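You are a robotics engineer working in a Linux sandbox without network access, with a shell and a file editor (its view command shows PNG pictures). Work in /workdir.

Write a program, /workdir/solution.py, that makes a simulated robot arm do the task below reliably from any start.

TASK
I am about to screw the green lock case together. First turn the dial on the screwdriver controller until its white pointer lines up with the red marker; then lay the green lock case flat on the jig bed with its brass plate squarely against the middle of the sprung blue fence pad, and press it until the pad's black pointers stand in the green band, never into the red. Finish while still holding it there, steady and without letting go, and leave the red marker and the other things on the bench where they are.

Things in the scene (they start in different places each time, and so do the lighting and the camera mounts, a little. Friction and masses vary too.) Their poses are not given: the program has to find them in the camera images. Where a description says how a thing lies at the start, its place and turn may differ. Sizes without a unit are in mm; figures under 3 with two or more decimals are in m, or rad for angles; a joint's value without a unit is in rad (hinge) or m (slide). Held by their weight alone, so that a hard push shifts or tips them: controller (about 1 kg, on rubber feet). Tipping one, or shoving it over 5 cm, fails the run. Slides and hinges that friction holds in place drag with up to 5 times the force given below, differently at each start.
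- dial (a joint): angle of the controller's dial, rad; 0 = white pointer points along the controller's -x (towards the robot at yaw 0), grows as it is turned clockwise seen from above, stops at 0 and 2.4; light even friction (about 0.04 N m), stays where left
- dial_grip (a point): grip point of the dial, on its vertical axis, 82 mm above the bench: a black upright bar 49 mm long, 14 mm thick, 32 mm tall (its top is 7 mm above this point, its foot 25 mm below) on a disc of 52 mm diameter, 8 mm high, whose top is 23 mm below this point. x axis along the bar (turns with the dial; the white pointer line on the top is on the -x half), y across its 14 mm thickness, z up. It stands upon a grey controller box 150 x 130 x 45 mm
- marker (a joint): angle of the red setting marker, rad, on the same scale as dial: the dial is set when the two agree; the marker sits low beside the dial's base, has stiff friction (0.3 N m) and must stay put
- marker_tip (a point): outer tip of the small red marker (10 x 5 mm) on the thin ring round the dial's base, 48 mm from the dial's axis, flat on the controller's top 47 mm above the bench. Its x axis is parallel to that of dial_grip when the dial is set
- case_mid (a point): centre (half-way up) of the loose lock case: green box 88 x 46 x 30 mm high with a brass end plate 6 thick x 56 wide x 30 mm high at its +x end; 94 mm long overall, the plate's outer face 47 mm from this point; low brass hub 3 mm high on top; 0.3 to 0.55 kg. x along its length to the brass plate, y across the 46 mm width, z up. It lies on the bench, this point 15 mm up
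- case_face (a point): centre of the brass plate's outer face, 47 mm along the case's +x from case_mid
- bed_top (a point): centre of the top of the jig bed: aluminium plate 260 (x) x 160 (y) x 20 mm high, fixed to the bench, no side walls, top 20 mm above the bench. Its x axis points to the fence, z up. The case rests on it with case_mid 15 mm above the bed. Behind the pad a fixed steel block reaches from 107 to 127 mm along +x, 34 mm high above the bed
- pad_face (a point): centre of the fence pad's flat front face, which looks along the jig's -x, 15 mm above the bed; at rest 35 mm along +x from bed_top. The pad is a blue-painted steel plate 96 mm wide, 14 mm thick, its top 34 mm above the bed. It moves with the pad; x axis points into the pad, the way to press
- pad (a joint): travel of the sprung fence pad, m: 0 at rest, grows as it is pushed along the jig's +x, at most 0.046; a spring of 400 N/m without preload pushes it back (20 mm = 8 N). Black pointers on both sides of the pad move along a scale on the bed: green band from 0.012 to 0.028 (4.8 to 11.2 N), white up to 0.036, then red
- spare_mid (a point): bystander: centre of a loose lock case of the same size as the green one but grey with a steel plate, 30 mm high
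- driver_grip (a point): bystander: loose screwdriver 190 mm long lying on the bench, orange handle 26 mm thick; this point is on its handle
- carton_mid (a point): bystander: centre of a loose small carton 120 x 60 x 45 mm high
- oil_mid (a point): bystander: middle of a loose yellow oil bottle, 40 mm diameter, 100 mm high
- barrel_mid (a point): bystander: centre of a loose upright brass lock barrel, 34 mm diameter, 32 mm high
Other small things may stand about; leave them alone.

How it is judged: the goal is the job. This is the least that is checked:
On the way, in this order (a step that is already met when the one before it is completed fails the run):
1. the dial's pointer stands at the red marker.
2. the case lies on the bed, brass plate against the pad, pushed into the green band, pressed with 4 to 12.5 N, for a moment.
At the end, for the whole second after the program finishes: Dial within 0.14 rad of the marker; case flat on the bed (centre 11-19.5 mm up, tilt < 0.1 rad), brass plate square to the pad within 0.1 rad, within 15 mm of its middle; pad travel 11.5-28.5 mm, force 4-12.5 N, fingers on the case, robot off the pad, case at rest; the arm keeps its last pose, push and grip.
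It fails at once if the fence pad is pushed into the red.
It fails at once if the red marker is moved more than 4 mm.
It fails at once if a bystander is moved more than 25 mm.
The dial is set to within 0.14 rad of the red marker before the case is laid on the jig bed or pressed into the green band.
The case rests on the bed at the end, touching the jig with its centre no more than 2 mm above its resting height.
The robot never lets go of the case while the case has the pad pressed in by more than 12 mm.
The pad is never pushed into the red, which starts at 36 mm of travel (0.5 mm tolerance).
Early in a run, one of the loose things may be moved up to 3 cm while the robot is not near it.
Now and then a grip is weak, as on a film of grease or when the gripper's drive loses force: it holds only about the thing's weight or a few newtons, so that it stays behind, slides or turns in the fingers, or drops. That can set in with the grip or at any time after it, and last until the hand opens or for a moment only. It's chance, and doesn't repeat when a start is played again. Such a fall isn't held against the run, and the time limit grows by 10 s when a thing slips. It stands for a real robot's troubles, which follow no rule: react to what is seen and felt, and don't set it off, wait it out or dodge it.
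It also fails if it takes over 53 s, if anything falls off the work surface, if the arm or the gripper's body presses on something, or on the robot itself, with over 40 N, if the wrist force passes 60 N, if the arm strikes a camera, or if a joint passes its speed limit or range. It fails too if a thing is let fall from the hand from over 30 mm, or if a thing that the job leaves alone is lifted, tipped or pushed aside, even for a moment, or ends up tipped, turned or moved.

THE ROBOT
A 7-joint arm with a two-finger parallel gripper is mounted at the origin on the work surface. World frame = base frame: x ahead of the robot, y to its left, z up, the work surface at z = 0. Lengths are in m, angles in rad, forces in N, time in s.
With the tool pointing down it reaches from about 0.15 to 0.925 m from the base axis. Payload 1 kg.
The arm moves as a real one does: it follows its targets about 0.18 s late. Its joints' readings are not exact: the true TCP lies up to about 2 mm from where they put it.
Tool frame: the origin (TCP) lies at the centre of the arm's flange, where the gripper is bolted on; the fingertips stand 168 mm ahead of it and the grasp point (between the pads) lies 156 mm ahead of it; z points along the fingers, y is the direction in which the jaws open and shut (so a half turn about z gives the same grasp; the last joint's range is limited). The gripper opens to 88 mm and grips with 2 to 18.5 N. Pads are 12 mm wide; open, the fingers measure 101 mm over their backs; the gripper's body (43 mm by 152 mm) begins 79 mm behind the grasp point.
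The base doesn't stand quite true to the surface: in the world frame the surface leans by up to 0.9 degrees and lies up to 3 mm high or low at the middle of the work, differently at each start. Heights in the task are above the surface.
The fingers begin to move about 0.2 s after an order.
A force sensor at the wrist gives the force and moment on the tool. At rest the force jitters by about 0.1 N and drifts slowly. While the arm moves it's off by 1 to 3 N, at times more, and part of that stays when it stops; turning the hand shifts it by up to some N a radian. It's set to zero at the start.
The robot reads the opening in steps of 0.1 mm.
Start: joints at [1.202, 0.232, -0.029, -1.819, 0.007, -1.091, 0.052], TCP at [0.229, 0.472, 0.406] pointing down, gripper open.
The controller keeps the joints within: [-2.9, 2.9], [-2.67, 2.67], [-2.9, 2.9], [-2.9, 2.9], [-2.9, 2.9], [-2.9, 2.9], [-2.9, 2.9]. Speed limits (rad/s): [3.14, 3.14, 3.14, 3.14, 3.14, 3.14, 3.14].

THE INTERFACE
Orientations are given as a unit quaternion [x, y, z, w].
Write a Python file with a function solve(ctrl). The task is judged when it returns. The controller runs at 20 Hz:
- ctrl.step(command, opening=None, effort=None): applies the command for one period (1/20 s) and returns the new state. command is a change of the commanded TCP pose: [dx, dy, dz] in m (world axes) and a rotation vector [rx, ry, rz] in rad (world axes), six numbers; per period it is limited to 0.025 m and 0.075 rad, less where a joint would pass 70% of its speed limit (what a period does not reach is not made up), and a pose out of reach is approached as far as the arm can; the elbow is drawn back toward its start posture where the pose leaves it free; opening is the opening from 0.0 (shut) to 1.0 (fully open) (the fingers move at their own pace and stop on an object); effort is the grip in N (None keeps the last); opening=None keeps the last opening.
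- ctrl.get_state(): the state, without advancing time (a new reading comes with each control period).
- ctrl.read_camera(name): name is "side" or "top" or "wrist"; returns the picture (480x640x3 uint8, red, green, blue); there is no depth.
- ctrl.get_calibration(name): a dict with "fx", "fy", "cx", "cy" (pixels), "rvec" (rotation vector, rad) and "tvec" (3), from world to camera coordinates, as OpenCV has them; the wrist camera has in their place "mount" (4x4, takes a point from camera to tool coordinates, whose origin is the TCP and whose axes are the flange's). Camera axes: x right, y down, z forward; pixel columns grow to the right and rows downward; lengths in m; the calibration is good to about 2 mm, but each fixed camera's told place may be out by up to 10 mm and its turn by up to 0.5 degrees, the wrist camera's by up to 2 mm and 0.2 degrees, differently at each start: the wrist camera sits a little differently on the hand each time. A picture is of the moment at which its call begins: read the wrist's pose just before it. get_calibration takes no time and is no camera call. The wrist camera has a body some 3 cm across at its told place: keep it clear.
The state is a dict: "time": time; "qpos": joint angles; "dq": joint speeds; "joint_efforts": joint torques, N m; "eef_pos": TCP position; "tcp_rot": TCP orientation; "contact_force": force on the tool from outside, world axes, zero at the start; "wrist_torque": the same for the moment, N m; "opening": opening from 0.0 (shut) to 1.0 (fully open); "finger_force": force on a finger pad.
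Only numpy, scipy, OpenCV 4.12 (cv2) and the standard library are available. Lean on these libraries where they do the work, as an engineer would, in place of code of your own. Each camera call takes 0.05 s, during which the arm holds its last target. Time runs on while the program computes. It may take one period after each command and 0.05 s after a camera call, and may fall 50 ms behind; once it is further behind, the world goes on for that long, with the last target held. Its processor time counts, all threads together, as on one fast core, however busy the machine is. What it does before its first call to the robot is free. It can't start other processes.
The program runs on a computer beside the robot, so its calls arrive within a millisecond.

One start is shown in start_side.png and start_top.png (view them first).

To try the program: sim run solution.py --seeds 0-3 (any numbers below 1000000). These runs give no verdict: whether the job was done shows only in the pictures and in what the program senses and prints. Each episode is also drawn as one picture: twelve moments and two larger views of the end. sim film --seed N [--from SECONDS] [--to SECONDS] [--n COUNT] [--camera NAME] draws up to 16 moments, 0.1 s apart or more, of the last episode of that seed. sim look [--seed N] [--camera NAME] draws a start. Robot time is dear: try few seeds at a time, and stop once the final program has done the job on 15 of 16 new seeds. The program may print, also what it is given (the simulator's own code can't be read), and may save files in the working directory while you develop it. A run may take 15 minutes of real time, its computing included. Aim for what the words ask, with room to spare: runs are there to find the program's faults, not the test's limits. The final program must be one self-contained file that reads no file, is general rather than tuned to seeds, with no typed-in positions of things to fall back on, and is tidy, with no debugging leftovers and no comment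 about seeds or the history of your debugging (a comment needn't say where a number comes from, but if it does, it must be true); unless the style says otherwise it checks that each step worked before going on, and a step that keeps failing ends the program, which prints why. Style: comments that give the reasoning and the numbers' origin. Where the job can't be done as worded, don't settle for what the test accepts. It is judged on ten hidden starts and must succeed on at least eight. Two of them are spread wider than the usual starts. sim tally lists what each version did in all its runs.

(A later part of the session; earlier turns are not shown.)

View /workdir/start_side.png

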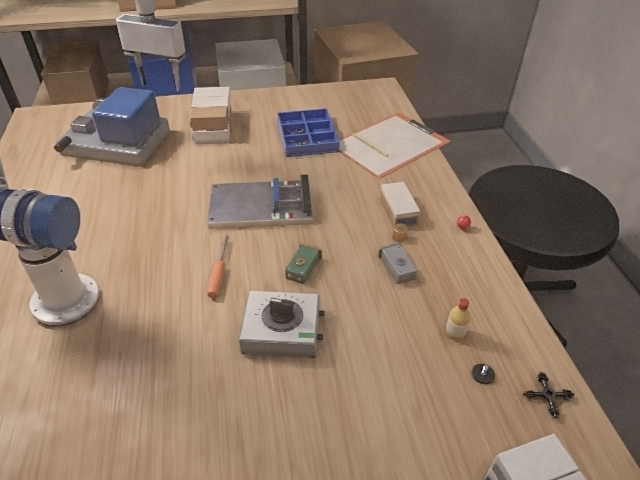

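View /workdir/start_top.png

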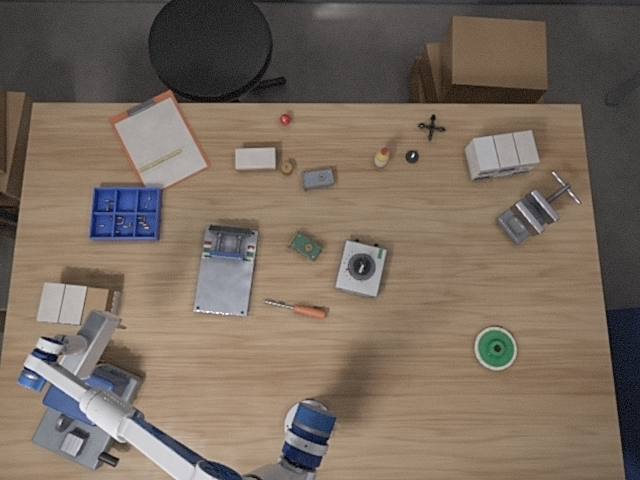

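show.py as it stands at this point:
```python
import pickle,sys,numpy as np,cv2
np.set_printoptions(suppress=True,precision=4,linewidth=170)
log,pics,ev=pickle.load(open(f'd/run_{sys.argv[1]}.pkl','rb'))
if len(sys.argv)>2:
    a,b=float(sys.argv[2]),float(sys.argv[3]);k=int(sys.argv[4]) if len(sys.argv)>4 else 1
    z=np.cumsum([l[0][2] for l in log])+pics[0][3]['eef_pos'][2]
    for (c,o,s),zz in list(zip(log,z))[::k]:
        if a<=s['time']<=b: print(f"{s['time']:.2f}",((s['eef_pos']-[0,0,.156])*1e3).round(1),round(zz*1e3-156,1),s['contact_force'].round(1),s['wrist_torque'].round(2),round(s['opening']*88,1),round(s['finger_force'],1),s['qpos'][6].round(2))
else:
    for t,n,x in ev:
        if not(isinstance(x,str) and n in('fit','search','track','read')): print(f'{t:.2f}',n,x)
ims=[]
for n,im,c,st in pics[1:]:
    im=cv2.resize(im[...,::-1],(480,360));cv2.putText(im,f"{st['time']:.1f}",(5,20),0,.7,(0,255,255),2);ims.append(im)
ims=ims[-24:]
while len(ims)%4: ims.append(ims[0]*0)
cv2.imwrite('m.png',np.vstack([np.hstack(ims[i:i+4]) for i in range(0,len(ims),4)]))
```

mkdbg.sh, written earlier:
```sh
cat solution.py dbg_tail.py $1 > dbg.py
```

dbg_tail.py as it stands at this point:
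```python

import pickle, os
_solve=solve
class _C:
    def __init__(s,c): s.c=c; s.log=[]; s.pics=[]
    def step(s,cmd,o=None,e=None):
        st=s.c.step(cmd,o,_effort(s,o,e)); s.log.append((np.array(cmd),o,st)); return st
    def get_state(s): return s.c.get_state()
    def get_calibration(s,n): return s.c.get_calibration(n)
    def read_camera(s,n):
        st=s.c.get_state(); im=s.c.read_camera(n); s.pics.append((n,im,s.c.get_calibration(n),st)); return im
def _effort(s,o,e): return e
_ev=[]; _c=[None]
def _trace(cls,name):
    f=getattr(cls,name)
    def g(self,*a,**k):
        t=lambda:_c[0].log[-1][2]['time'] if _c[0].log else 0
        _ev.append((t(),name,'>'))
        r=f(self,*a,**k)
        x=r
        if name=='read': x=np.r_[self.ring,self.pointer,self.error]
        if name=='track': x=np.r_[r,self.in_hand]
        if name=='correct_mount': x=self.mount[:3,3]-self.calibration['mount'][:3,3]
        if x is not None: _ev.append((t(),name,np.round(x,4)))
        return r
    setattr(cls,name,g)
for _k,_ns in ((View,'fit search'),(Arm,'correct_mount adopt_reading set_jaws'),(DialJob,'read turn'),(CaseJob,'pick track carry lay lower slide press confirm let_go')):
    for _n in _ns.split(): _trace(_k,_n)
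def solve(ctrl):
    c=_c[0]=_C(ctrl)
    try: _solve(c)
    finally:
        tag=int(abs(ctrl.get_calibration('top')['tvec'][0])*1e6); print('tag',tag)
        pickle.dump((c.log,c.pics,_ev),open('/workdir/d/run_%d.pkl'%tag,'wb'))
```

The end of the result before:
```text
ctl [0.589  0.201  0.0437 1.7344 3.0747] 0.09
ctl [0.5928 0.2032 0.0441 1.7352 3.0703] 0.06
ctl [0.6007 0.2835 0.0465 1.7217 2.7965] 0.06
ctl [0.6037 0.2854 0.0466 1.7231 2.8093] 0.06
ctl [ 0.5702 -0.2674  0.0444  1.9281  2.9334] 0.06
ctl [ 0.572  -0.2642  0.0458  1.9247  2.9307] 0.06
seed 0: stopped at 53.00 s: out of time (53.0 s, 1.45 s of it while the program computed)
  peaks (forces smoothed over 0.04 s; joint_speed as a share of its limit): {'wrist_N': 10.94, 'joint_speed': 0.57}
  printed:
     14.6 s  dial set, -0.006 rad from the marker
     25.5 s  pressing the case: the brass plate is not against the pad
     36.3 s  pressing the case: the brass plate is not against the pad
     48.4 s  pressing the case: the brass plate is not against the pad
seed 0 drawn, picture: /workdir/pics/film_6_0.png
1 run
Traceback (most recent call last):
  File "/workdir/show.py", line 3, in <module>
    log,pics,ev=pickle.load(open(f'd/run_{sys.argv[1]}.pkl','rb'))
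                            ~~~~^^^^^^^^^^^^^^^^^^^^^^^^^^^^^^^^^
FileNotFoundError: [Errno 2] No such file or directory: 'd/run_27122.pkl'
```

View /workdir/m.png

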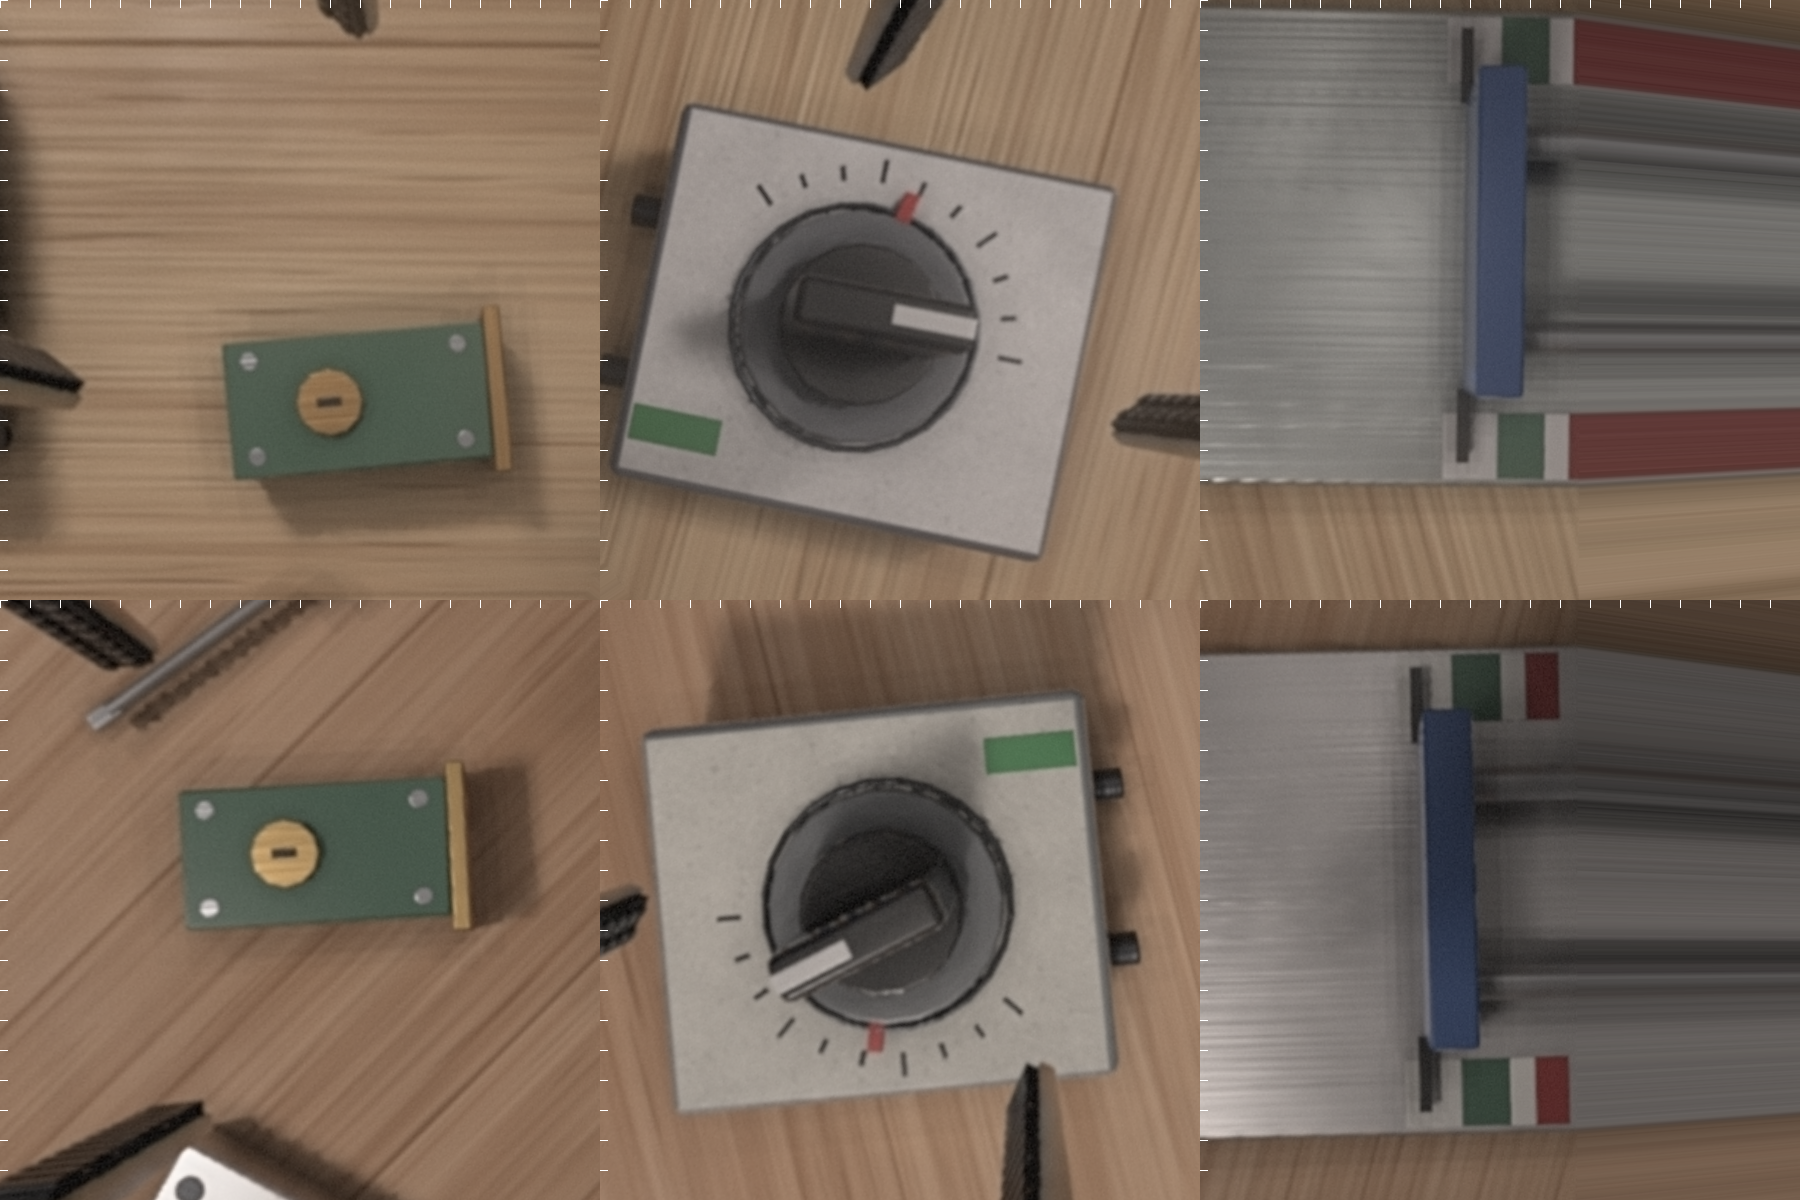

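```bash
cd /workdir; python3 - <<'E'
s=open('dbg_tail.py').read()
s=s.replace("s.log.append((np.array(cmd),o,st)); return st","s.log.append((np.array(cmd),o,st))\n        if st['time']>_TMAX: raise RuntimeError('debug abort')\n        return st").replace("_solve=solve","_solve=solve; _TMAX=52.5")
open('dbg_tail.py','w').write(s)
E
echo "_TMAX=30" >> extra.py; sh mkdbg.sh extra.py; sim run dbg.py --seeds 0 | head -8; python3 show.py 27122;python3 show.py 27122 9.5 30 2
```

View /workdir/m.png

```text
seed 0: stopped at 30.02 s: the program stopped with an error, or used up its computing time (30.02 s, 1.17 s of it while the program computed)
  peaks (forces smoothed over 0.04 s; joint_speed as a share of its limit): {'wrist_N': 11.03, 'joint_speed': 0.57}
  printed:
    Traceback (most recent call last):
      File "/workdir/dbg.py", line 779, in solve
        try: _solve(c)
             ~~~~~~^^^
      File "/workdir/dbg.py", line 744, in solve
0.00 adopt_reading >
0.00 search [ 0.642   0.176   0.02   -0.2618  0.      0.    ]
0.00 search [ 0.578  -0.264   0.047  -2.8798  0.      0.    ]
0.00 search [ 0.454   0.048   0.03   -0.7854  0.      0.    ]
3.27 search [ 0.624   0.174   0.02   -0.2618  0.      0.    ]
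3.27 fit [ 0.6279  0.1728  0.024  -0.2849  0.0102  0.0008]
5.59 search [ 0.57   -0.268   0.047  -2.8798  0.      0.    ]
5.59 fit [ 0.5709 -0.2676  0.0445 -2.855  -0.0001 -0.    ]
5.59 read [ 0.5709 -0.2676  0.0445  2.9333 -1.0106]
8.05 search [ 0.5709 -0.2636  0.0445 -2.8798  0.      0.    ]
8.05 fit [ 0.5715 -0.2648  0.0448 -2.9027 -0.0001  0.    ]
8.05 read [ 0.5715 -0.2648  0.0448  2.9309 -1.0074]
8.05 correct_mount >
8.05 correct_mount [0.0018 0.0015 0.    ]
8.05 turn >
9.92 set_jaws >
12.37 set_jaws >
14.67 search [ 0.573  -0.2666  0.0448 -2.8798  0.      0.    ]
14.67 fit [ 0.5729 -0.2667  0.045  -2.877   0.     -0.    ]
14.67 read [ 0.5729 -0.2667  0.045   1.9272 -0.0069]
14.67 pick >
16.73 search [ 0.449   0.028   0.03   -0.7854  0.      0.    ]
16.73 fit [ 0.4473  0.0289  0.0148 -0.8418  0.0074  0.0209]
18.58 set_jaws >
18.98 fit [ 0.4477  0.029   0.0189 -0.8472  0.0098  0.0822]
18.98 track [ 0.0049 -0.0001  0.0003 -0.0025 -0.0054  0.0098  0.0822]
19.53 fit [ 0.4461  0.0292  0.0267 -0.8479  0.0239  0.0898]
19.53 track [ 0.0013 -0.0005  0.0004 -0.003  -0.0062  0.0239  0.0898]
19.53 carry >
21.98 fit [ 0.5936  0.1827  0.0665 -0.2855  0.0295  0.0707]
21.98 track [ 0.0012 -0.0008  0.     -0.0039 -0.0068  0.0295  0.0707]
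21.98 carry 0.0012
21.98 lay >
22.18 lower >
23.58 press >
23.58 fit [ 0.5944  0.1819  0.038  -0.2821  0.017   0.0369]
23.58 track [ 0.0017 -0.0008 -0.0006 -0.0048 -0.0041  0.017   0.0369]
23.58 slide >
25.43 fit [ 0.6309  0.1716  0.0377 -0.2826  0.0122  0.016 ]
25.43 track [ 0.0004 -0.0008 -0.0008 -0.0049 -0.005   0.0122  0.016 ]
25.43 let_go >
25.43 slide >
26.98 set_jaws >
27.53 pick >
28.78 search [0.6034 0.1816 0.05   0.     0.     0.    ]
28.78 fit [ 0.603   0.179   0.0352 -0.2714  0.0098 -0.0134]
29.52 search [0.603  0.1815 0.05   0.     0.     0.    ]
29.52 fit [ 0.6036  0.1793  0.0355 -0.2723  0.0114 -0.0077]
9.57 [ 573.1 -266.8   75.9] 75.8 [ 2.9 -3.3 -0. ] [-0.1  -0.09 -0.05] 36.0 0.0 -0.22
9.67 [ 573.  -266.8   75.5] 75.8 [ 2.7 -3.4  0.1] [-0.12 -0.1  -0.05] 36.0 0.0 -0.22
9.77 [ 573.  -266.7   75.2] 75.8 [ 2.7 -3.3 -0. ] [-0.11 -0.09 -0.04] 36.0 0.0 -0.22
9.87 [ 573.  -266.7   75.4] 75.8 [ 2.7 -3.3 -0.1] [-0.11 -0.09 -0.03] 36.0 0.0 -0.21
9.97 [ 573.  -266.7   75.7] 75.8 [ 2.5 -3.4 -0. ] [-0.12 -0.09 -0.04] 36.0 0.0 -0.21
10.07 [ 573.  -266.7   75.9] 75.8 [ 2.7 -3.4  0.1] [-0.11 -0.09 -0.04] 36.0 0.0 -0.21
10.17 [ 573.  -266.7   76.1] 75.8 [ 2.7 -3.2  0.1] [-0.11 -0.1  -0.04] 32.0 0.0 -0.21
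10.27 [ 573.  -266.7   76.1] 75.8 [ 2.7 -3.3  0. ] [-0.09 -0.09 -0.03] 15.8 0.0 -0.21
10.37 [ 573.  -266.6   76.1] 75.8 [ 2.8 -3.1  0.1] [-0.02 -0.11 -0.03] 13.8 18.5 -0.21
10.52 [ 573.  -266.6   76.1] 75.8 [ 2.9 -3.1  0. ] [-0.   -0.12 -0.01] 13.8 18.5 -0.2
10.62 [ 573.  -266.6   76.1] 75.8 [ 2.9 -3.5  0. ] [-0.06 -0.11  0.07] 13.8 18.5 -0.19
10.72 [ 572.8 -266.6   76.2] 75.8 [ 4.3 -4.8 -3.3] [-0.28 -0.37  0.08] 13.8 18.5 -0.16
10.82 [ 572.5 -266.6   76.2] 75.8 [ 4.4 -5.5 -3.3] [-0.3  -0.4   0.07] 13.8 18.5 -0.1
10.92 [ 572.5 -266.6   76.2] 75.8 [ 5.1 -5.4 -3.4] [-0.3  -0.37  0.07] 13.8 18.5 -0.02
11.02 [ 572.5 -266.6   76.1] 75.8 [ 4.6 -5.7 -2.7] [-0.32 -0.35  0.06] 13.8 18.5 0.08
11.12 [ 572.5 -266.6   76.1] 75.8 [ 3.7 -6.4 -3. ] [-0.32 -0.32  0.05] 13.8 18.5 0.19
11.22 [ 572.5 -266.6   76.1] 75.8 [ 3.2 -5.7 -3.5] [-0.33 -0.3   0.06] 13.8 18.5 0.3
11.32 [ 572.5 -266.5   76.2] 75.8 [ 3.2 -7.  -2.4] [-0.33 -0.29  0.05] 13.8 18.5 0.41
11.42 [ 572.5 -266.5   76.2] 75.8 [ 3.3 -7.5 -3.3] [-0.34 -0.25  0.06] 13.8 18.5 0.51
11.52 [ 572.5 -266.5   76.2] 75.8 [ 3.  -7.1 -2.8] [-0.33 -0.23  0.04] 13.8 18.5 0.59
11.62 [ 572.5 -266.5   76.1] 75.8 [ 2.6 -7.3 -2.2] [-0.34 -0.22  0.04] 13.8 18.5 0.64
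11.72 [ 572.6 -266.5   76.1] 75.8 [ 3.4 -6.6 -2.1] [-0.19 -0.31  0.04] 13.8 18.5 0.67
11.82 [ 572.8 -266.5   76. ] 75.8 [ 1.9 -6.   1.2] [-0.08 -0.08  0.04] 13.8 18.5 0.69
11.92 [ 573.1 -266.5   76.1] 75.8 [ 0.9 -5.5  1. ] [0.   0.14 0.04] 13.8 18.5 0.7
12.02 [ 573.1 -266.6   76.1] 75.8 [ 1.  -5.6  0.5] [-0.03  0.1   0.04] 13.8 18.5 0.71
12.12 [ 573.  -266.6   76.1] 75.8 [ 1.  -5.5  0.7] [-0.01  0.11  0.04] 13.8 18.5 0.71
12.22 [ 573.  -266.6   76.1] 75.8 [ 0.8 -5.3  0.7] [0.01 0.12 0.04] 13.8 18.5 0.72
12.32 [ 572.9 -266.6   76.1] 75.8 [ 0.9 -5.3  0.7] [0.02 0.15 0.04] 13.8 18.5 0.72
12.42 [ 573.  -266.6   76.1] 75.8 [ 0.7 -5.2  0.7] [0.03 0.15 0.04] 13.8 18.5 0.73
12.52 [ 573.  -266.6   76.1] 75.8 [ 0.8 -5.1  0.8] [0.05 0.16 0.04] 13.8 18.5 0.73
12.62 [ 573.1 -267.    76.2] 75.8 [ 1.5 -6.1  0.1] [-0.21 -0.06 -0.07] 17.9 0.0 0.74
12.72 [ 573.  -267.4   76.3] 75.8 [ 1.3 -6.2 -0.2] [-0.21 -0.05 -0.07] 32.1 0.0 0.74
12.82 [ 573.  -267.2   76.2] 75.8 [ 1.4 -6.1 -0.2] [-0.21 -0.04 -0.06] 35.5 0.0 0.74
12.92 [ 573.  -267.    76.2] 75.8 [ 1.4 -6.2 -0.1] [-0.21 -0.04 -0.06] 36.0 0.0 0.75
13.07 [ 573.  -266.8   76.3] 82.7 [ 1.6 -6.1 -0.1] [-0.2  -0.05 -0.05] 36.0 0.0 0.75
13.17 [ 572.4 -266.5   79.5] 100.2 [ 1.1 -6.2 -0.1] [-0.21 -0.04 -0.05] 36.0 0.0 0.76
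13.27 [ 571.9 -266.3   90.4] 120.2 [ 0.6 -5.6 -0.7] [-0.2  -0.03 -0.05] 36.0 0.0 0.76
13.37 [ 572.6 -266.7  108.2] 133.2 [ 1.5 -5.9 -0.6] [-0.23 -0.04 -0.06] 36.0 0.0 0.77
13.47 [ 573.2 -266.9  124.2] 135.0 [ 0.8 -6.   0.8] [-0.22 -0.04 -0.07] 36.0 0.0 0.77
13.57 [ 572.7 -266.   132.4] 135.0 [ 1.1 -6.2 -0. ] [-0.21 -0.04 -0.06] 36.0 0.0 0.78
13.67 [ 568.4 -261.4  134.9] 135.0 [ 1.7 -6.5  0.1] [-0.22 -0.06 -0.05] 40.1 0.0 0.78
13.77 [ 559.5 -250.2  134.9] 135.0 [ 1.  -6.5  0.8] [-0.21 -0.05 -0.06] 56.2 0.0 0.8
13.87 [ 550.1 -237.2  135.3] 135.0 [ 0.6 -6.   0. ] [-0.19 -0.03 -0.06] 74.6 0.0 0.81
13.97 [ 543.7 -228.1  135.6] 135.0 [ 0.5 -5.9  0.7] [-0.18 -0.02 -0.05] 86.2 0.0 0.82
14.07 [ 541.2 -224.3  135.7] 135.0 [ 1.3 -5.8  0.2] [-0.2  -0.03 -0.05] 87.8 0.0 0.83
14.17 [ 540.6 -222.7  135.5] 135.0 [ 1.3 -6.   0.2] [-0.22 -0.05 -0.07] 87.9 0.0 0.83
14.27 [ 540.7 -221.7  135.3] 135.0 [ 1.1 -6.3 -0. ] [-0.21 -0.04 -0.07] 88.1 0.0 0.83
14.37 [ 540.4 -221.6  135.2] 135.0 [ 1.2 -6.2 -0. ] [-0.21 -0.05 -0.06] 88.1 0.0 0.84
14.47 [ 540.2 -221.8  135.3] 135.0 [ 1.3 -6.3  0.1] [-0.2  -0.05 -0.06] 88.1 0.0 0.84
14.57 [ 540.1 -222.   135.3] 135.0 [ 1.3 -6.4  0.1] [-0.21 -0.04 -0.07] 88.1 0.0 0.84
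14.67 [ 540.  -222.1  135.3] 135.0 [ 1.3 -6.4 -0. ] [-0.21 -0.05 -0.06] 88.1 0.0 0.84
14.88 [ 539.8 -222.1  135.4] 135.0 [ 1.3 -6.6 -0.3] [-0.22 -0.05 -0.06] 88.1 0.0 0.84
14.98 [ 538.1 -219.8  135.3] 135.0 [ 1.1 -6.5 -0.4] [-0.22 -0.05 -0.06] 88.1 0.0 0.84
15.08 [ 533.1 -209.8  135.1] 135.0 [ 1.1 -6.   0. ] [-0.24 -0.05 -0.06] 88.1 0.0 0.85
15.18 [ 524.6 -190.1  135.1] 135.0 [ 1.8 -5.7 -0.1] [-0.23 -0.07 -0.06] 88.1 0.0 0.85
15.28 [ 512.7 -162.3  135.3] 135.0 [ 1.8 -6.  -0.2] [-0.23 -0.07 -0.05] 88.1 0.0 0.86
15.38 [ 497.8 -128.   135.5] 135.0 [ 2.1 -7.   0.4] [-0.22 -0.06 -0.06] 88.1 0.0 0.88
15.48 [481.1 -89.8 135.6] 135.0 [ 1.5 -6.   0.9] [-0.2  -0.06 -0.05] 88.1 0.0 0.9
15.58 [463.5 -50.4 135.7] 135.0 [ 1.8 -7.   0. ] [-0.18 -0.06 -0.07] 88.1 0.0 0.93
15.68 [446.5 -13.1 135.8] 135.0 [ 2.9 -5.6 -0.7] [-0.16 -0.07 -0.04] 88.1 0.0 0.96
15.78 [431.3  19.6 135.8] 135.0 [ 2.9 -4.4 -0.1] [-0.16 -0.06 -0.05] 88.1 0.0 1.0
15.88 [419.1  45.4 135.8] 135.0 [ 2.9 -4.6 -0.3] [-0.14 -0.06 -0.05] 88.1 0.0 1.03
15.98 [410.8  62.3 135.8] 135.0 [ 2.1 -4.7  0. ] [-0.14 -0.06 -0.04] 88.1 0.0 1.05
16.08 [407.2  70.2 135.7] 135.0 [ 2.7 -5.1 -0.1] [-0.16 -0.07 -0.06] 88.1 0.0 1.06
16.18 [406.   73.7 135.5] 135.0 [ 2.4 -5.2  0. ] [-0.17 -0.08 -0.05] 88.1 0.0 1.06
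16.28 [405.6  74.2 135.6] 135.0 [ 2.3 -5.2 -0. ] [-0.16 -0.06 -0.06] 88.1 0.0 1.06
16.38 [405.2  74.1 135.6] 135.0 [ 2.1 -5.2  0.1] [-0.17 -0.08 -0.06] 88.1 0.0 1.06
16.48 [404.8  74.  135.6] 135.0 [ 2.5 -5.1 -0.1] [-0.17 -0.08 -0.07] 88.1 0.0 1.06
16.58 [404.5  74.1 135.3] 135.0 [ 2.4 -5.1 -0.1] [-0.18 -0.08 -0.05] 88.1 0.0 1.06
16.68 [404.8  74.2 135.3] 135.0 [ 2.2 -5.  -0.1] [-0.17 -0.08 -0.06] 88.1 0.0 1.06
16.93 [405.2  74.4 135.3] 134.6 [ 2.5 -5.2 -0.1] [-0.17 -0.09 -0.06] 88.1 0.0 1.05
17.03 [406.   73.8 135.1] 131.9 [ 2.  -5.   0.5] [-0.16 -0.07 -0.06] 88.1 0.0 1.05
17.13 [410.4  69.7 133.7] 127.5 [ 1.9 -4.5  0.9] [-0.16 -0.06 -0.06] 83.9 0.0 1.04
17.23 [419.7  59.9 130.5] 123.1 [ 2.5 -5.4 -0.1] [-0.18 -0.07 -0.05] 68.1 0.0 1.02
17.33 [431.1  47.5 126.3] 120.4 [ 2.4 -5.2 -0.5] [-0.17 -0.08 -0.05] 62.7 0.0 1.0
17.43 [440.5  36.8 122.7] 119.2 [ 2.1 -5.7 -0.9] [-0.19 -0.09 -0.05] 62.0 0.0 0.98
17.53 [445.1  31.2 120.3] 113.4 [ 2.4 -5.1 -0.9] [-0.19 -0.08 -0.05] 62.0 0.0 0.98
17.63 [446.9  29.6 116.8] 102.3 [ 2.  -4.8 -0.3] [-0.18 -0.05 -0.05] 62.0 0.0 0.97
17.73 [448.3  29.3 109.4] 87.4 [ 1.8 -5.   0.2] [-0.16 -0.07 -0.06] 62.0 0.0 0.97
17.83 [448.1  28.9  96.9] 70.4 [ 2.4 -4.9  0.3] [-0.18 -0.06 -0.05] 62.0 0.0 0.97
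17.93 [448.1  28.8  81.7] 53.5 [ 2.  -4.7  0.6] [-0.17 -0.07 -0.05] 62.0 0.0 0.97
18.03 [448.1  28.8  65.3] 38.6 [ 1.7 -5.2  0.1] [-0.17 -0.08 -0.06] 62.0 0.0 0.96
18.13 [447.9  28.8  49.6] 27.5 [ 1.5 -5.3 -0.4] [-0.17 -0.07 -0.06] 62.0 0.0 0.96
18.23 [447.7  28.9  36.4] 21.6 [ 1.7 -6.  -0.6] [-0.18 -0.07 -0.07] 62.0 0.0 0.96
18.33 [447.5  28.8  27.4] 20.8 [ 2.4 -5.4  0.2] [-0.19 -0.07 -0.05] 62.0 0.0 0.96
18.43 [447.5  28.5  23.4] 20.8 [ 1.9 -5.3  0.2] [-0.18 -0.08 -0.05] 62.0 0.0 0.96
18.53 [447.5  28.2  22.2] 20.8 [ 2.2 -5.3  0.4] [-0.17 -0.08 -0.06] 62.0 0.0 0.96
18.63 [447.5  28.3  21.8] 20.8 [ 2.2 -5.2 -0.1] [-0.17 -0.07 -0.04] 62.0 0.0 0.96
18.73 [447.5  28.4  21.6] 20.8 [ 2.2 -5.1  0.1] [-0.18 -0.07 -0.06] 62.0 0.0 0.96
18.83 [447.3  28.6  21.4] 20.8 [ 2.1 -5.   0.1] [-0.17 -0.07 -0.05] 57.9 0.0 0.96
18.93 [447.3  28.7  21.3] 20.8 [ 2.2 -5.2 -0.2] [-0.09 -0.1  -0.05] 45.8 18.5 0.95
19.13 [447.3  28.8  21.3] 22.3 [ 3.6 -5.4  0.9] [-0.09 -0.36 -0.07] 45.8 18.5 0.95
19.23 [446.9  28.8  21.4] 29.4 [ 2.9 -5.  -3.8] [-0.18 -0.25 -0.05] 45.8 18.5 0.95
19.33 [445.8  28.8  23.9] 30.8 [ 1.8 -5.5 -5.4] [-0.18 -0.07 -0.06] 45.8 18.5 0.95
19.43 [445.8  28.7  27.7] 30.8 [ 2.  -5.1 -4.6] [-0.17 -0.07 -0.06] 45.8 18.5 0.95
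19.53 [446.5  28.7  29.7] 30.8 [ 2.2 -5.2 -4.6] [-0.16 -0.09 -0.05] 45.8 18.5 0.95
19.68 [446.9  28.8  30.9] 37.2 [ 2.3 -4.9 -5. ] [-0.16 -0.08 -0.05] 45.8 18.5 0.95
19.78 [446.7  28.7  34.3] 53.2 [ 2.2 -5.3 -5.6] [-0.17 -0.06 -0.05] 45.8 18.5 0.95
19.88 [446.8  28.7  44.9] 71.5 [ 1.3 -5.6 -5.7] [-0.18 -0.06 -0.06] 45.8 18.5 0.95
19.98 [447.2  28.8  60.5] 83.4 [ 2.4 -5.7 -4.6] [-0.18 -0.08 -0.05] 45.8 18.5 0.95
20.08 [447.6  28.8  74.7] 85.0 [ 2.3 -5.2 -4.9] [-0.17 -0.08 -0.05] 45.8 18.5 0.95
20.18 [448.   29.2  82.1] 84.4 [ 2.  -5.5 -4.1] [-0.19 -0.05 -0.06] 45.8 18.5 0.95
20.28 [450.6  31.2  84.4] 83.4 [ 1.6 -6.3 -4.2] [-0.26 -0.01 -0.05] 45.8 18.5 0.95
20.38 [458.1  38.8  84.7] 81.9 [ 2.1 -5.7 -4.6] [-0.23 -0.02 -0.07] 45.8 18.5 0.94
20.48 [470.3  51.8  83.5] 80.1 [ 1.2 -5.5 -4.3] [-0.2  -0.04 -0.05] 45.8 18.5 0.92
20.58 [485.8  68.   81.8] 78.1 [ 2.9 -5.4 -4.6] [-0.18 -0.05 -0.05] 45.8 18.5 0.9
20.68 [503.9  86.7  79.9] 76.0 [ 3.2 -5.  -5.8] [-0.18 -0.06 -0.05] 45.8 18.5 0.88
20.78 [523.2 107.   77.9] 74.1 [ 1.2 -5.3 -4.3] [-0.13 -0.07 -0.04] 45.8 18.5 0.84
20.88 [542.3 127.2  75.9] 72.4 [ 3.3 -4.3 -5. ] [-0.11 -0.1  -0.04] 45.8 18.5 0.81
20.98 [559.8 145.9  73.9] 71.1 [ 2.9 -4.8 -5. ] [-0.08 -0.12 -0.04] 45.8 18.5 0.78
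21.08 [574.4 161.5  72.2] 70.3 [ 3.6 -4.  -4.7] [-0.08 -0.13 -0.04] 45.8 18.5 0.75
21.18 [585.1 173.1  70.9] 70.0 [ 3.4 -3.2 -4.5] [-0.04 -0.14 -0.04] 45.8 18.5 0.73
21.28 [590.9 179.4  70.2] 70.0 [ 3.1 -2.2 -4.7] [-0.05 -0.13 -0.03] 45.8 18.5 0.71
21.38 [592.8 181.9  70.1] 70.0 [ 2.7 -3.2 -4.7] [-0.1  -0.11 -0.04] 45.8 18.5 0.71
21.48 [593.4 183.3  70.2] 70.0 [ 2.6 -3.  -4.8] [-0.06 -0.09 -0.04] 45.8 18.5 0.7
21.58 [593.8 183.   70.5] 70.0 [ 2.7 -3.2 -5. ] [-0.11 -0.09 -0.05] 45.8 18.5 0.7
21.68 [594.1 182.5  70.5] 70.0 [ 2.9 -3.2 -5. ] [-0.1  -0.09 -0.05] 45.8 18.5 0.7
21.78 [594.2 182.5  70.5] 70.0 [ 2.9 -3.2 -4.9] [-0.1  -0.08 -0.05] 45.8 18.5 0.69
21.88 [594.3 182.5  70.4] 70.0 [ 2.8 -3.2 -4.7] [-0.09 -0.1  -0.05] 45.8 18.5 0.69
21.98 [594.3 182.5  70.4] 70.0 [ 2.8 -3.2 -4.8] [-0.09 -0.1  -0.05] 45.8 18.5 0.69
22.13 [594.4 182.6  70.4] 70.0 [ 2.8 -3.2 -4.8] [-0.11 -0.09 -0.04] 45.8 18.5 0.69
22.23 [594.6 182.5  70.4] 70.0 [ 2.6 -3.2 -4.7] [-0.09 -0.08 -0.04] 45.8 18.5 0.69
22.33 [595.  182.4  70.4] 70.0 [ 2.9 -3.1 -4.7] [-0.1  -0.1  -0.04] 45.8 18.5 0.68
22.43 [595.1 182.3  70.3] 65.9 [ 2.9 -3.  -4.6] [-0.1  -0.1  -0.05] 45.8 18.5 0.68
22.53 [595.4 182.4  68.4] 56.5 [ 2.7 -3.2 -4.2] [-0.12 -0.09 -0.05] 45.8 18.5 0.68
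22.63 [596.3 182.6  62.8] 49.0 [ 2.6 -3.7 -4.2] [-0.09 -0.14 -0.05] 45.8 18.5 0.68
22.73 [595.8 182.6  54.9] 47.5 [ 2.5 -3.3 -4.3] [-0.1  -0.09 -0.04] 45.8 18.5 0.68
22.83 [595.2 182.3  49.9] 46.7 [ 2.9 -3.  -5.1] [-0.1  -0.08 -0.02] 45.8 18.5 0.68
22.93 [595.2 182.3  48. ] 45.9 [ 2.6 -2.9 -4.6] [-0.1  -0.09 -0.04] 45.8 18.5 0.68
23.03 [595.3 182.4  47.2] 45.1 [ 2.6 -3.5 -4.5] [-0.11 -0.09 -0.04] 45.8 18.5 0.67
23.13 [595.3 182.4  46.4] 44.3 [ 2.9 -3.4 -4.5] [-0.12 -0.08 -0.04] 45.8 18.5 0.67
23.23 [595.3 182.4  45.5] 43.5 [ 2.6 -3.2 -4.5] [-0.11 -0.1  -0.04] 45.8 18.5 0.67
23.33 [595.2 182.3  44.5] 42.7 [ 2.8 -3.2 -4.6] [-0.1  -0.09 -0.04] 45.8 18.5 0.67
23.43 [595.1 182.3  43.7] 41.9 [ 2.7 -3.2 -4.4] [-0.1  -0.1  -0.05] 45.8 18.5 0.67
23.53 [595.1 182.3  42.9] 41.1 [ 2.5 -3.1 -3.5] [-0.08 -0.11 -0.04] 45.8 18.5 0.67
23.68 [595.2 182.3  42.8] 40.7 [ 1.3 -3.6  2.3] [-0.02  0.03 -0.03] 45.8 18.5 0.67
23.78 [595.3 182.3  42.7] 40.8 [ 1.3 -3.6  4. ] [ 0.    0.1  -0.01] 45.8 18.5 0.67
23.88 [596.1 182.3  42.7] 41.0 [ 0.8 -3.6  5.1] [ 0.03  0.15 -0.01] 45.8 18.5 0.66
23.98 [597.4 182.2  42.7] 41.2 [ 0.8 -3.5  5.3] [ 0.06  0.18 -0.  ] 45.8 18.5 0.66
24.08 [599.2 182.3  42.7] 41.4 [ 0.9 -3.5  4.5] [ 0.04  0.14 -0.02] 45.8 18.5 0.66
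24.18 [601.6 182.1  42.7] 41.5 [ 0.8 -3.1  5.2] [ 0.1   0.15 -0.01] 45.8 18.5 0.66
24.28 [604.9 181.5  42.7] 41.7 [ 1.2 -2.7  5.2] [ 0.16  0.13 -0.01] 45.8 18.5 0.65
24.38 [608.8 180.   42.7] 41.9 [ 0.7 -2.8  4.8] [0.19 0.09 0.  ] 45.8 18.5 0.65
24.48 [612.9 178.4  42.7] 42.1 [ 0.6 -2.7  4.8] [0.19 0.09 0.  ] 45.8 18.5 0.64
24.58 [617.2 176.7  42.7] 42.3 [ 1.1 -2.5  5.3] [ 0.2   0.06 -0.  ] 45.8 18.5 0.64
24.68 [620.9 175.4  42.7] 42.5 [-1.2 -1.7  6.2] [ 0.32  0.34 -0.03] 45.8 18.5 0.64
24.78 [624.2 174.5  42.7] 42.8 [-2.6 -1.6  6.8] [ 0.39  0.55 -0.07] 45.8 18.5 0.63
24.88 [627.1 173.6  42.6] 43.0 [-3.5 -1.5  7.3] [ 0.42  0.74 -0.11] 45.8 18.5 0.63
24.98 [629.5 173.   42.6] 43.3 [-4.4 -1.9  7.5] [ 0.43  0.85 -0.13] 45.8 18.5 0.63
25.08 [631.4 172.6  42.6] 43.6 [-4.9 -1.6  7.2] [ 0.41  0.97 -0.16] 45.8 18.5 0.62
25.18 [632.5 172.3  42.6] 43.9 [-5.4 -2.1  7.3] [ 0.37  1.04 -0.17] 45.8 18.5 0.62
25.28 [633.  172.1  42.7] 44.1 [-5.2 -1.9  6.7] [ 0.38  1.02 -0.18] 45.8 18.5 0.62
25.38 [633.1 172.1  42.6] 44.4 [-5.  -1.4  5.7] [ 0.42  0.99 -0.16] 45.8 18.5 0.62
25.53 [633.3 172.   42.6] 44.6 [-4.7 -0.9  4.9] [ 0.47  0.93 -0.13] 45.8 18.5 0.62
25.63 [633.2 172.   42.6] 44.8 [-4.3 -0.6  4.5] [ 0.51  0.87 -0.12] 45.8 18.5 0.62
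25.73 [633.2 172.   42.7] 44.9 [-3.3 -0.8  3.4] [ 0.47  0.71 -0.1 ] 45.8 18.5 0.62
25.83 [632.9 172.   42.7] 45.1 [-1.7 -1.2  3.3] [ 0.39  0.47 -0.15] 45.8 18.5 0.62
25.93 [631.3 172.2  42.7] 45.2 [-0.2 -1.2  1.1] [ 0.39  0.28 -0.14] 45.8 18.5 0.62
26.03 [628.  172.4  42.7] 45.2 [ 0.3 -1.8 -1.4] [ 0.23  0.22 -0.1 ] 45.8 18.5 0.62
26.13 [624.2 172.5  42.9] 45.1 [ 1.4 -2.7 -4.3] [ 0.05  0.15 -0.09] 45.8 18.5 0.63
26.23 [620.4 173.   43.3] 44.9 [ 2.  -3.3 -5. ] [-0.08  0.02 -0.05] 45.8 18.5 0.63
26.33 [617.1 174.2  44.4] 44.7 [ 3.  -3.7 -4.6] [-0.12 -0.11 -0.05] 45.8 18.5 0.63
26.43 [613.4 175.9  45. ] 44.5 [ 2.9 -4.  -4.7] [-0.11 -0.09 -0.04] 45.8 18.5 0.63
26.53 [609.7 177.5  44.9] 44.3 [ 2.9 -3.1 -5. ] [-0.09 -0.1  -0.05] 45.8 18.5 0.64
26.63 [607.  178.6  44.8] 44.1 [ 2.5 -3.1 -4.8] [-0.11 -0.07 -0.04] 45.8 18.5 0.64
26.73 [605.2 179.2  44.6] 43.9 [ 2.6 -3.6 -4.8] [-0.1  -0.09 -0.04] 45.8 18.5 0.64
26.83 [604.4 179.6  44.5] 43.7 [ 2.6 -3.5 -4.7] [-0.11 -0.1  -0.04] 45.8 18.5 0.64
26.93 [604.2 179.6  44.3] 43.5 [ 2.9 -3.4 -4.8] [-0.11 -0.1  -0.03] 45.8 18.5 0.64
27.08 [604.1 179.6  44.2] 43.4 [ 2.9 -3.5 -4.8] [-0.12 -0.1  -0.03] 45.8 18.5 0.64
27.18 [604.  179.6  44.2] 43.4 [ 2.9 -3.5 -4.7] [-0.12 -0.1  -0.02] 45.8 18.5 0.64
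27.28 [604.3 179.6  44.6] 43.4 [ 3.2 -3.4 -0.3] [-0.11 -0.11 -0.04] 49.8 0.0 0.64
27.38 [604.3 179.4  44.8] 43.4 [ 2.9 -3.5 -0.2] [-0.12 -0.11 -0.04] 60.2 0.0 0.64
27.48 [604.2 179.6  44.7] 43.4 [ 2.8 -3.4 -0.1] [-0.12 -0.1  -0.04] 61.8 0.0 0.64
27.63 [604.1 179.7  44.7] 45.3 [ 2.9 -3.3 -0.1] [-0.12 -0.09 -0.04] 62.0 0.0 0.64
27.73 [603.8 179.6  45.1] 59.2 [ 2.8 -3.5 -0.6] [-0.11 -0.09 -0.04] 62.0 0.0 0.64
27.83 [603.4 179.5  52.1] 82.7 [ 2.5 -2.8 -0.6] [-0.11 -0.09 -0.04] 62.0 0.0 0.64
27.93 [603.8 179.6  69.5] 108.2 [ 2.2 -4.4 -0.8] [-0.11 -0.09 -0.03] 62.0 0.0 0.63
28.03 [604.3 179.8  92.3] 127.7 [ 3.2 -3.1  0.5] [-0.11 -0.1  -0.04] 62.0 0.0 0.63
28.13 [604.6 179.8 114. ] 135.0 [ 3.1 -2.7  0.1] [-0.12 -0.08 -0.05] 62.0 0.0 0.63
28.23 [604.4 179.9 128.1] 135.0 [ 2.5 -3.2  0.1] [-0.11 -0.1  -0.04] 62.0 0.0 0.63
28.33 [601.8 179.1 133.5] 135.0 [ 3.1 -2.9  0.4] [-0.11 -0.12 -0.04] 62.0 0.0 0.63
28.43 [593.4 176.5 134.6] 135.0 [ 2.1 -3.8  0.2] [-0.13 -0.09 -0.03] 73.6 0.0 0.63
28.53 [583.4 173.6 134.8] 135.0 [ 2.3 -3.8 -0.1] [-0.13 -0.07 -0.04] 85.8 0.0 0.63
28.63 [578.  172.  135.3] 135.0 [ 2.8 -3.3 -0.1] [-0.1  -0.08 -0.03] 87.8 0.0 0.63
28.73 [576.4 171.6 135.5] 135.0 [ 2.8 -3.1 -0.1] [-0.1  -0.09 -0.04] 87.9 0.0 0.63
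28.97 [575.6 171.4 135.2] 135.0 [ 2.9 -3.2  0.1] [-0.11 -0.1  -0.04] 88.1 0.0 0.63
29.07 [574.6 171.5 135.2] 135.0 [ 3.3 -3.4  0.2] [-0.12 -0.12 -0.05] 88.1 0.0 0.63
29.17 [569.1 172.7 135.1] 135.0 [ 3.8 -3.9 -0. ] [-0.11 -0.11 -0.04] 88.1 0.0 0.64
29.27 [559.6 175.1 135.2] 135.0 [ 2.7 -3.7  0.1] [-0.12 -0.09 -0.04] 88.1 0.0 0.64
29.37 [551.9 177.2 135.5] 135.0 [ 2.6 -3.6  0.2] [-0.12 -0.07 -0.04] 88.1 0.0 0.64
29.47 [548.9 178.  135.7] 135.0 [ 2.8 -3.2 -0. ] [-0.11 -0.09 -0.04] 88.1 0.0 0.64
29.72 [547.8 178.  135.4] 134.5 [ 2.8 -3.4 -0.3] [-0.11 -0.08 -0.05] 88.1 0.0 0.65
29.82 [548.2 178.1 135.3] 131.2 [ 2.4 -3.  -0.1] [-0.12 -0.06 -0.04] 88.1 0.0 0.65
29.92 [555.  178.5 134.1] 126.2 [ 2.6 -2.8 -0.4] [-0.11 -0.07 -0.03] 83.9 0.0 0.64
```

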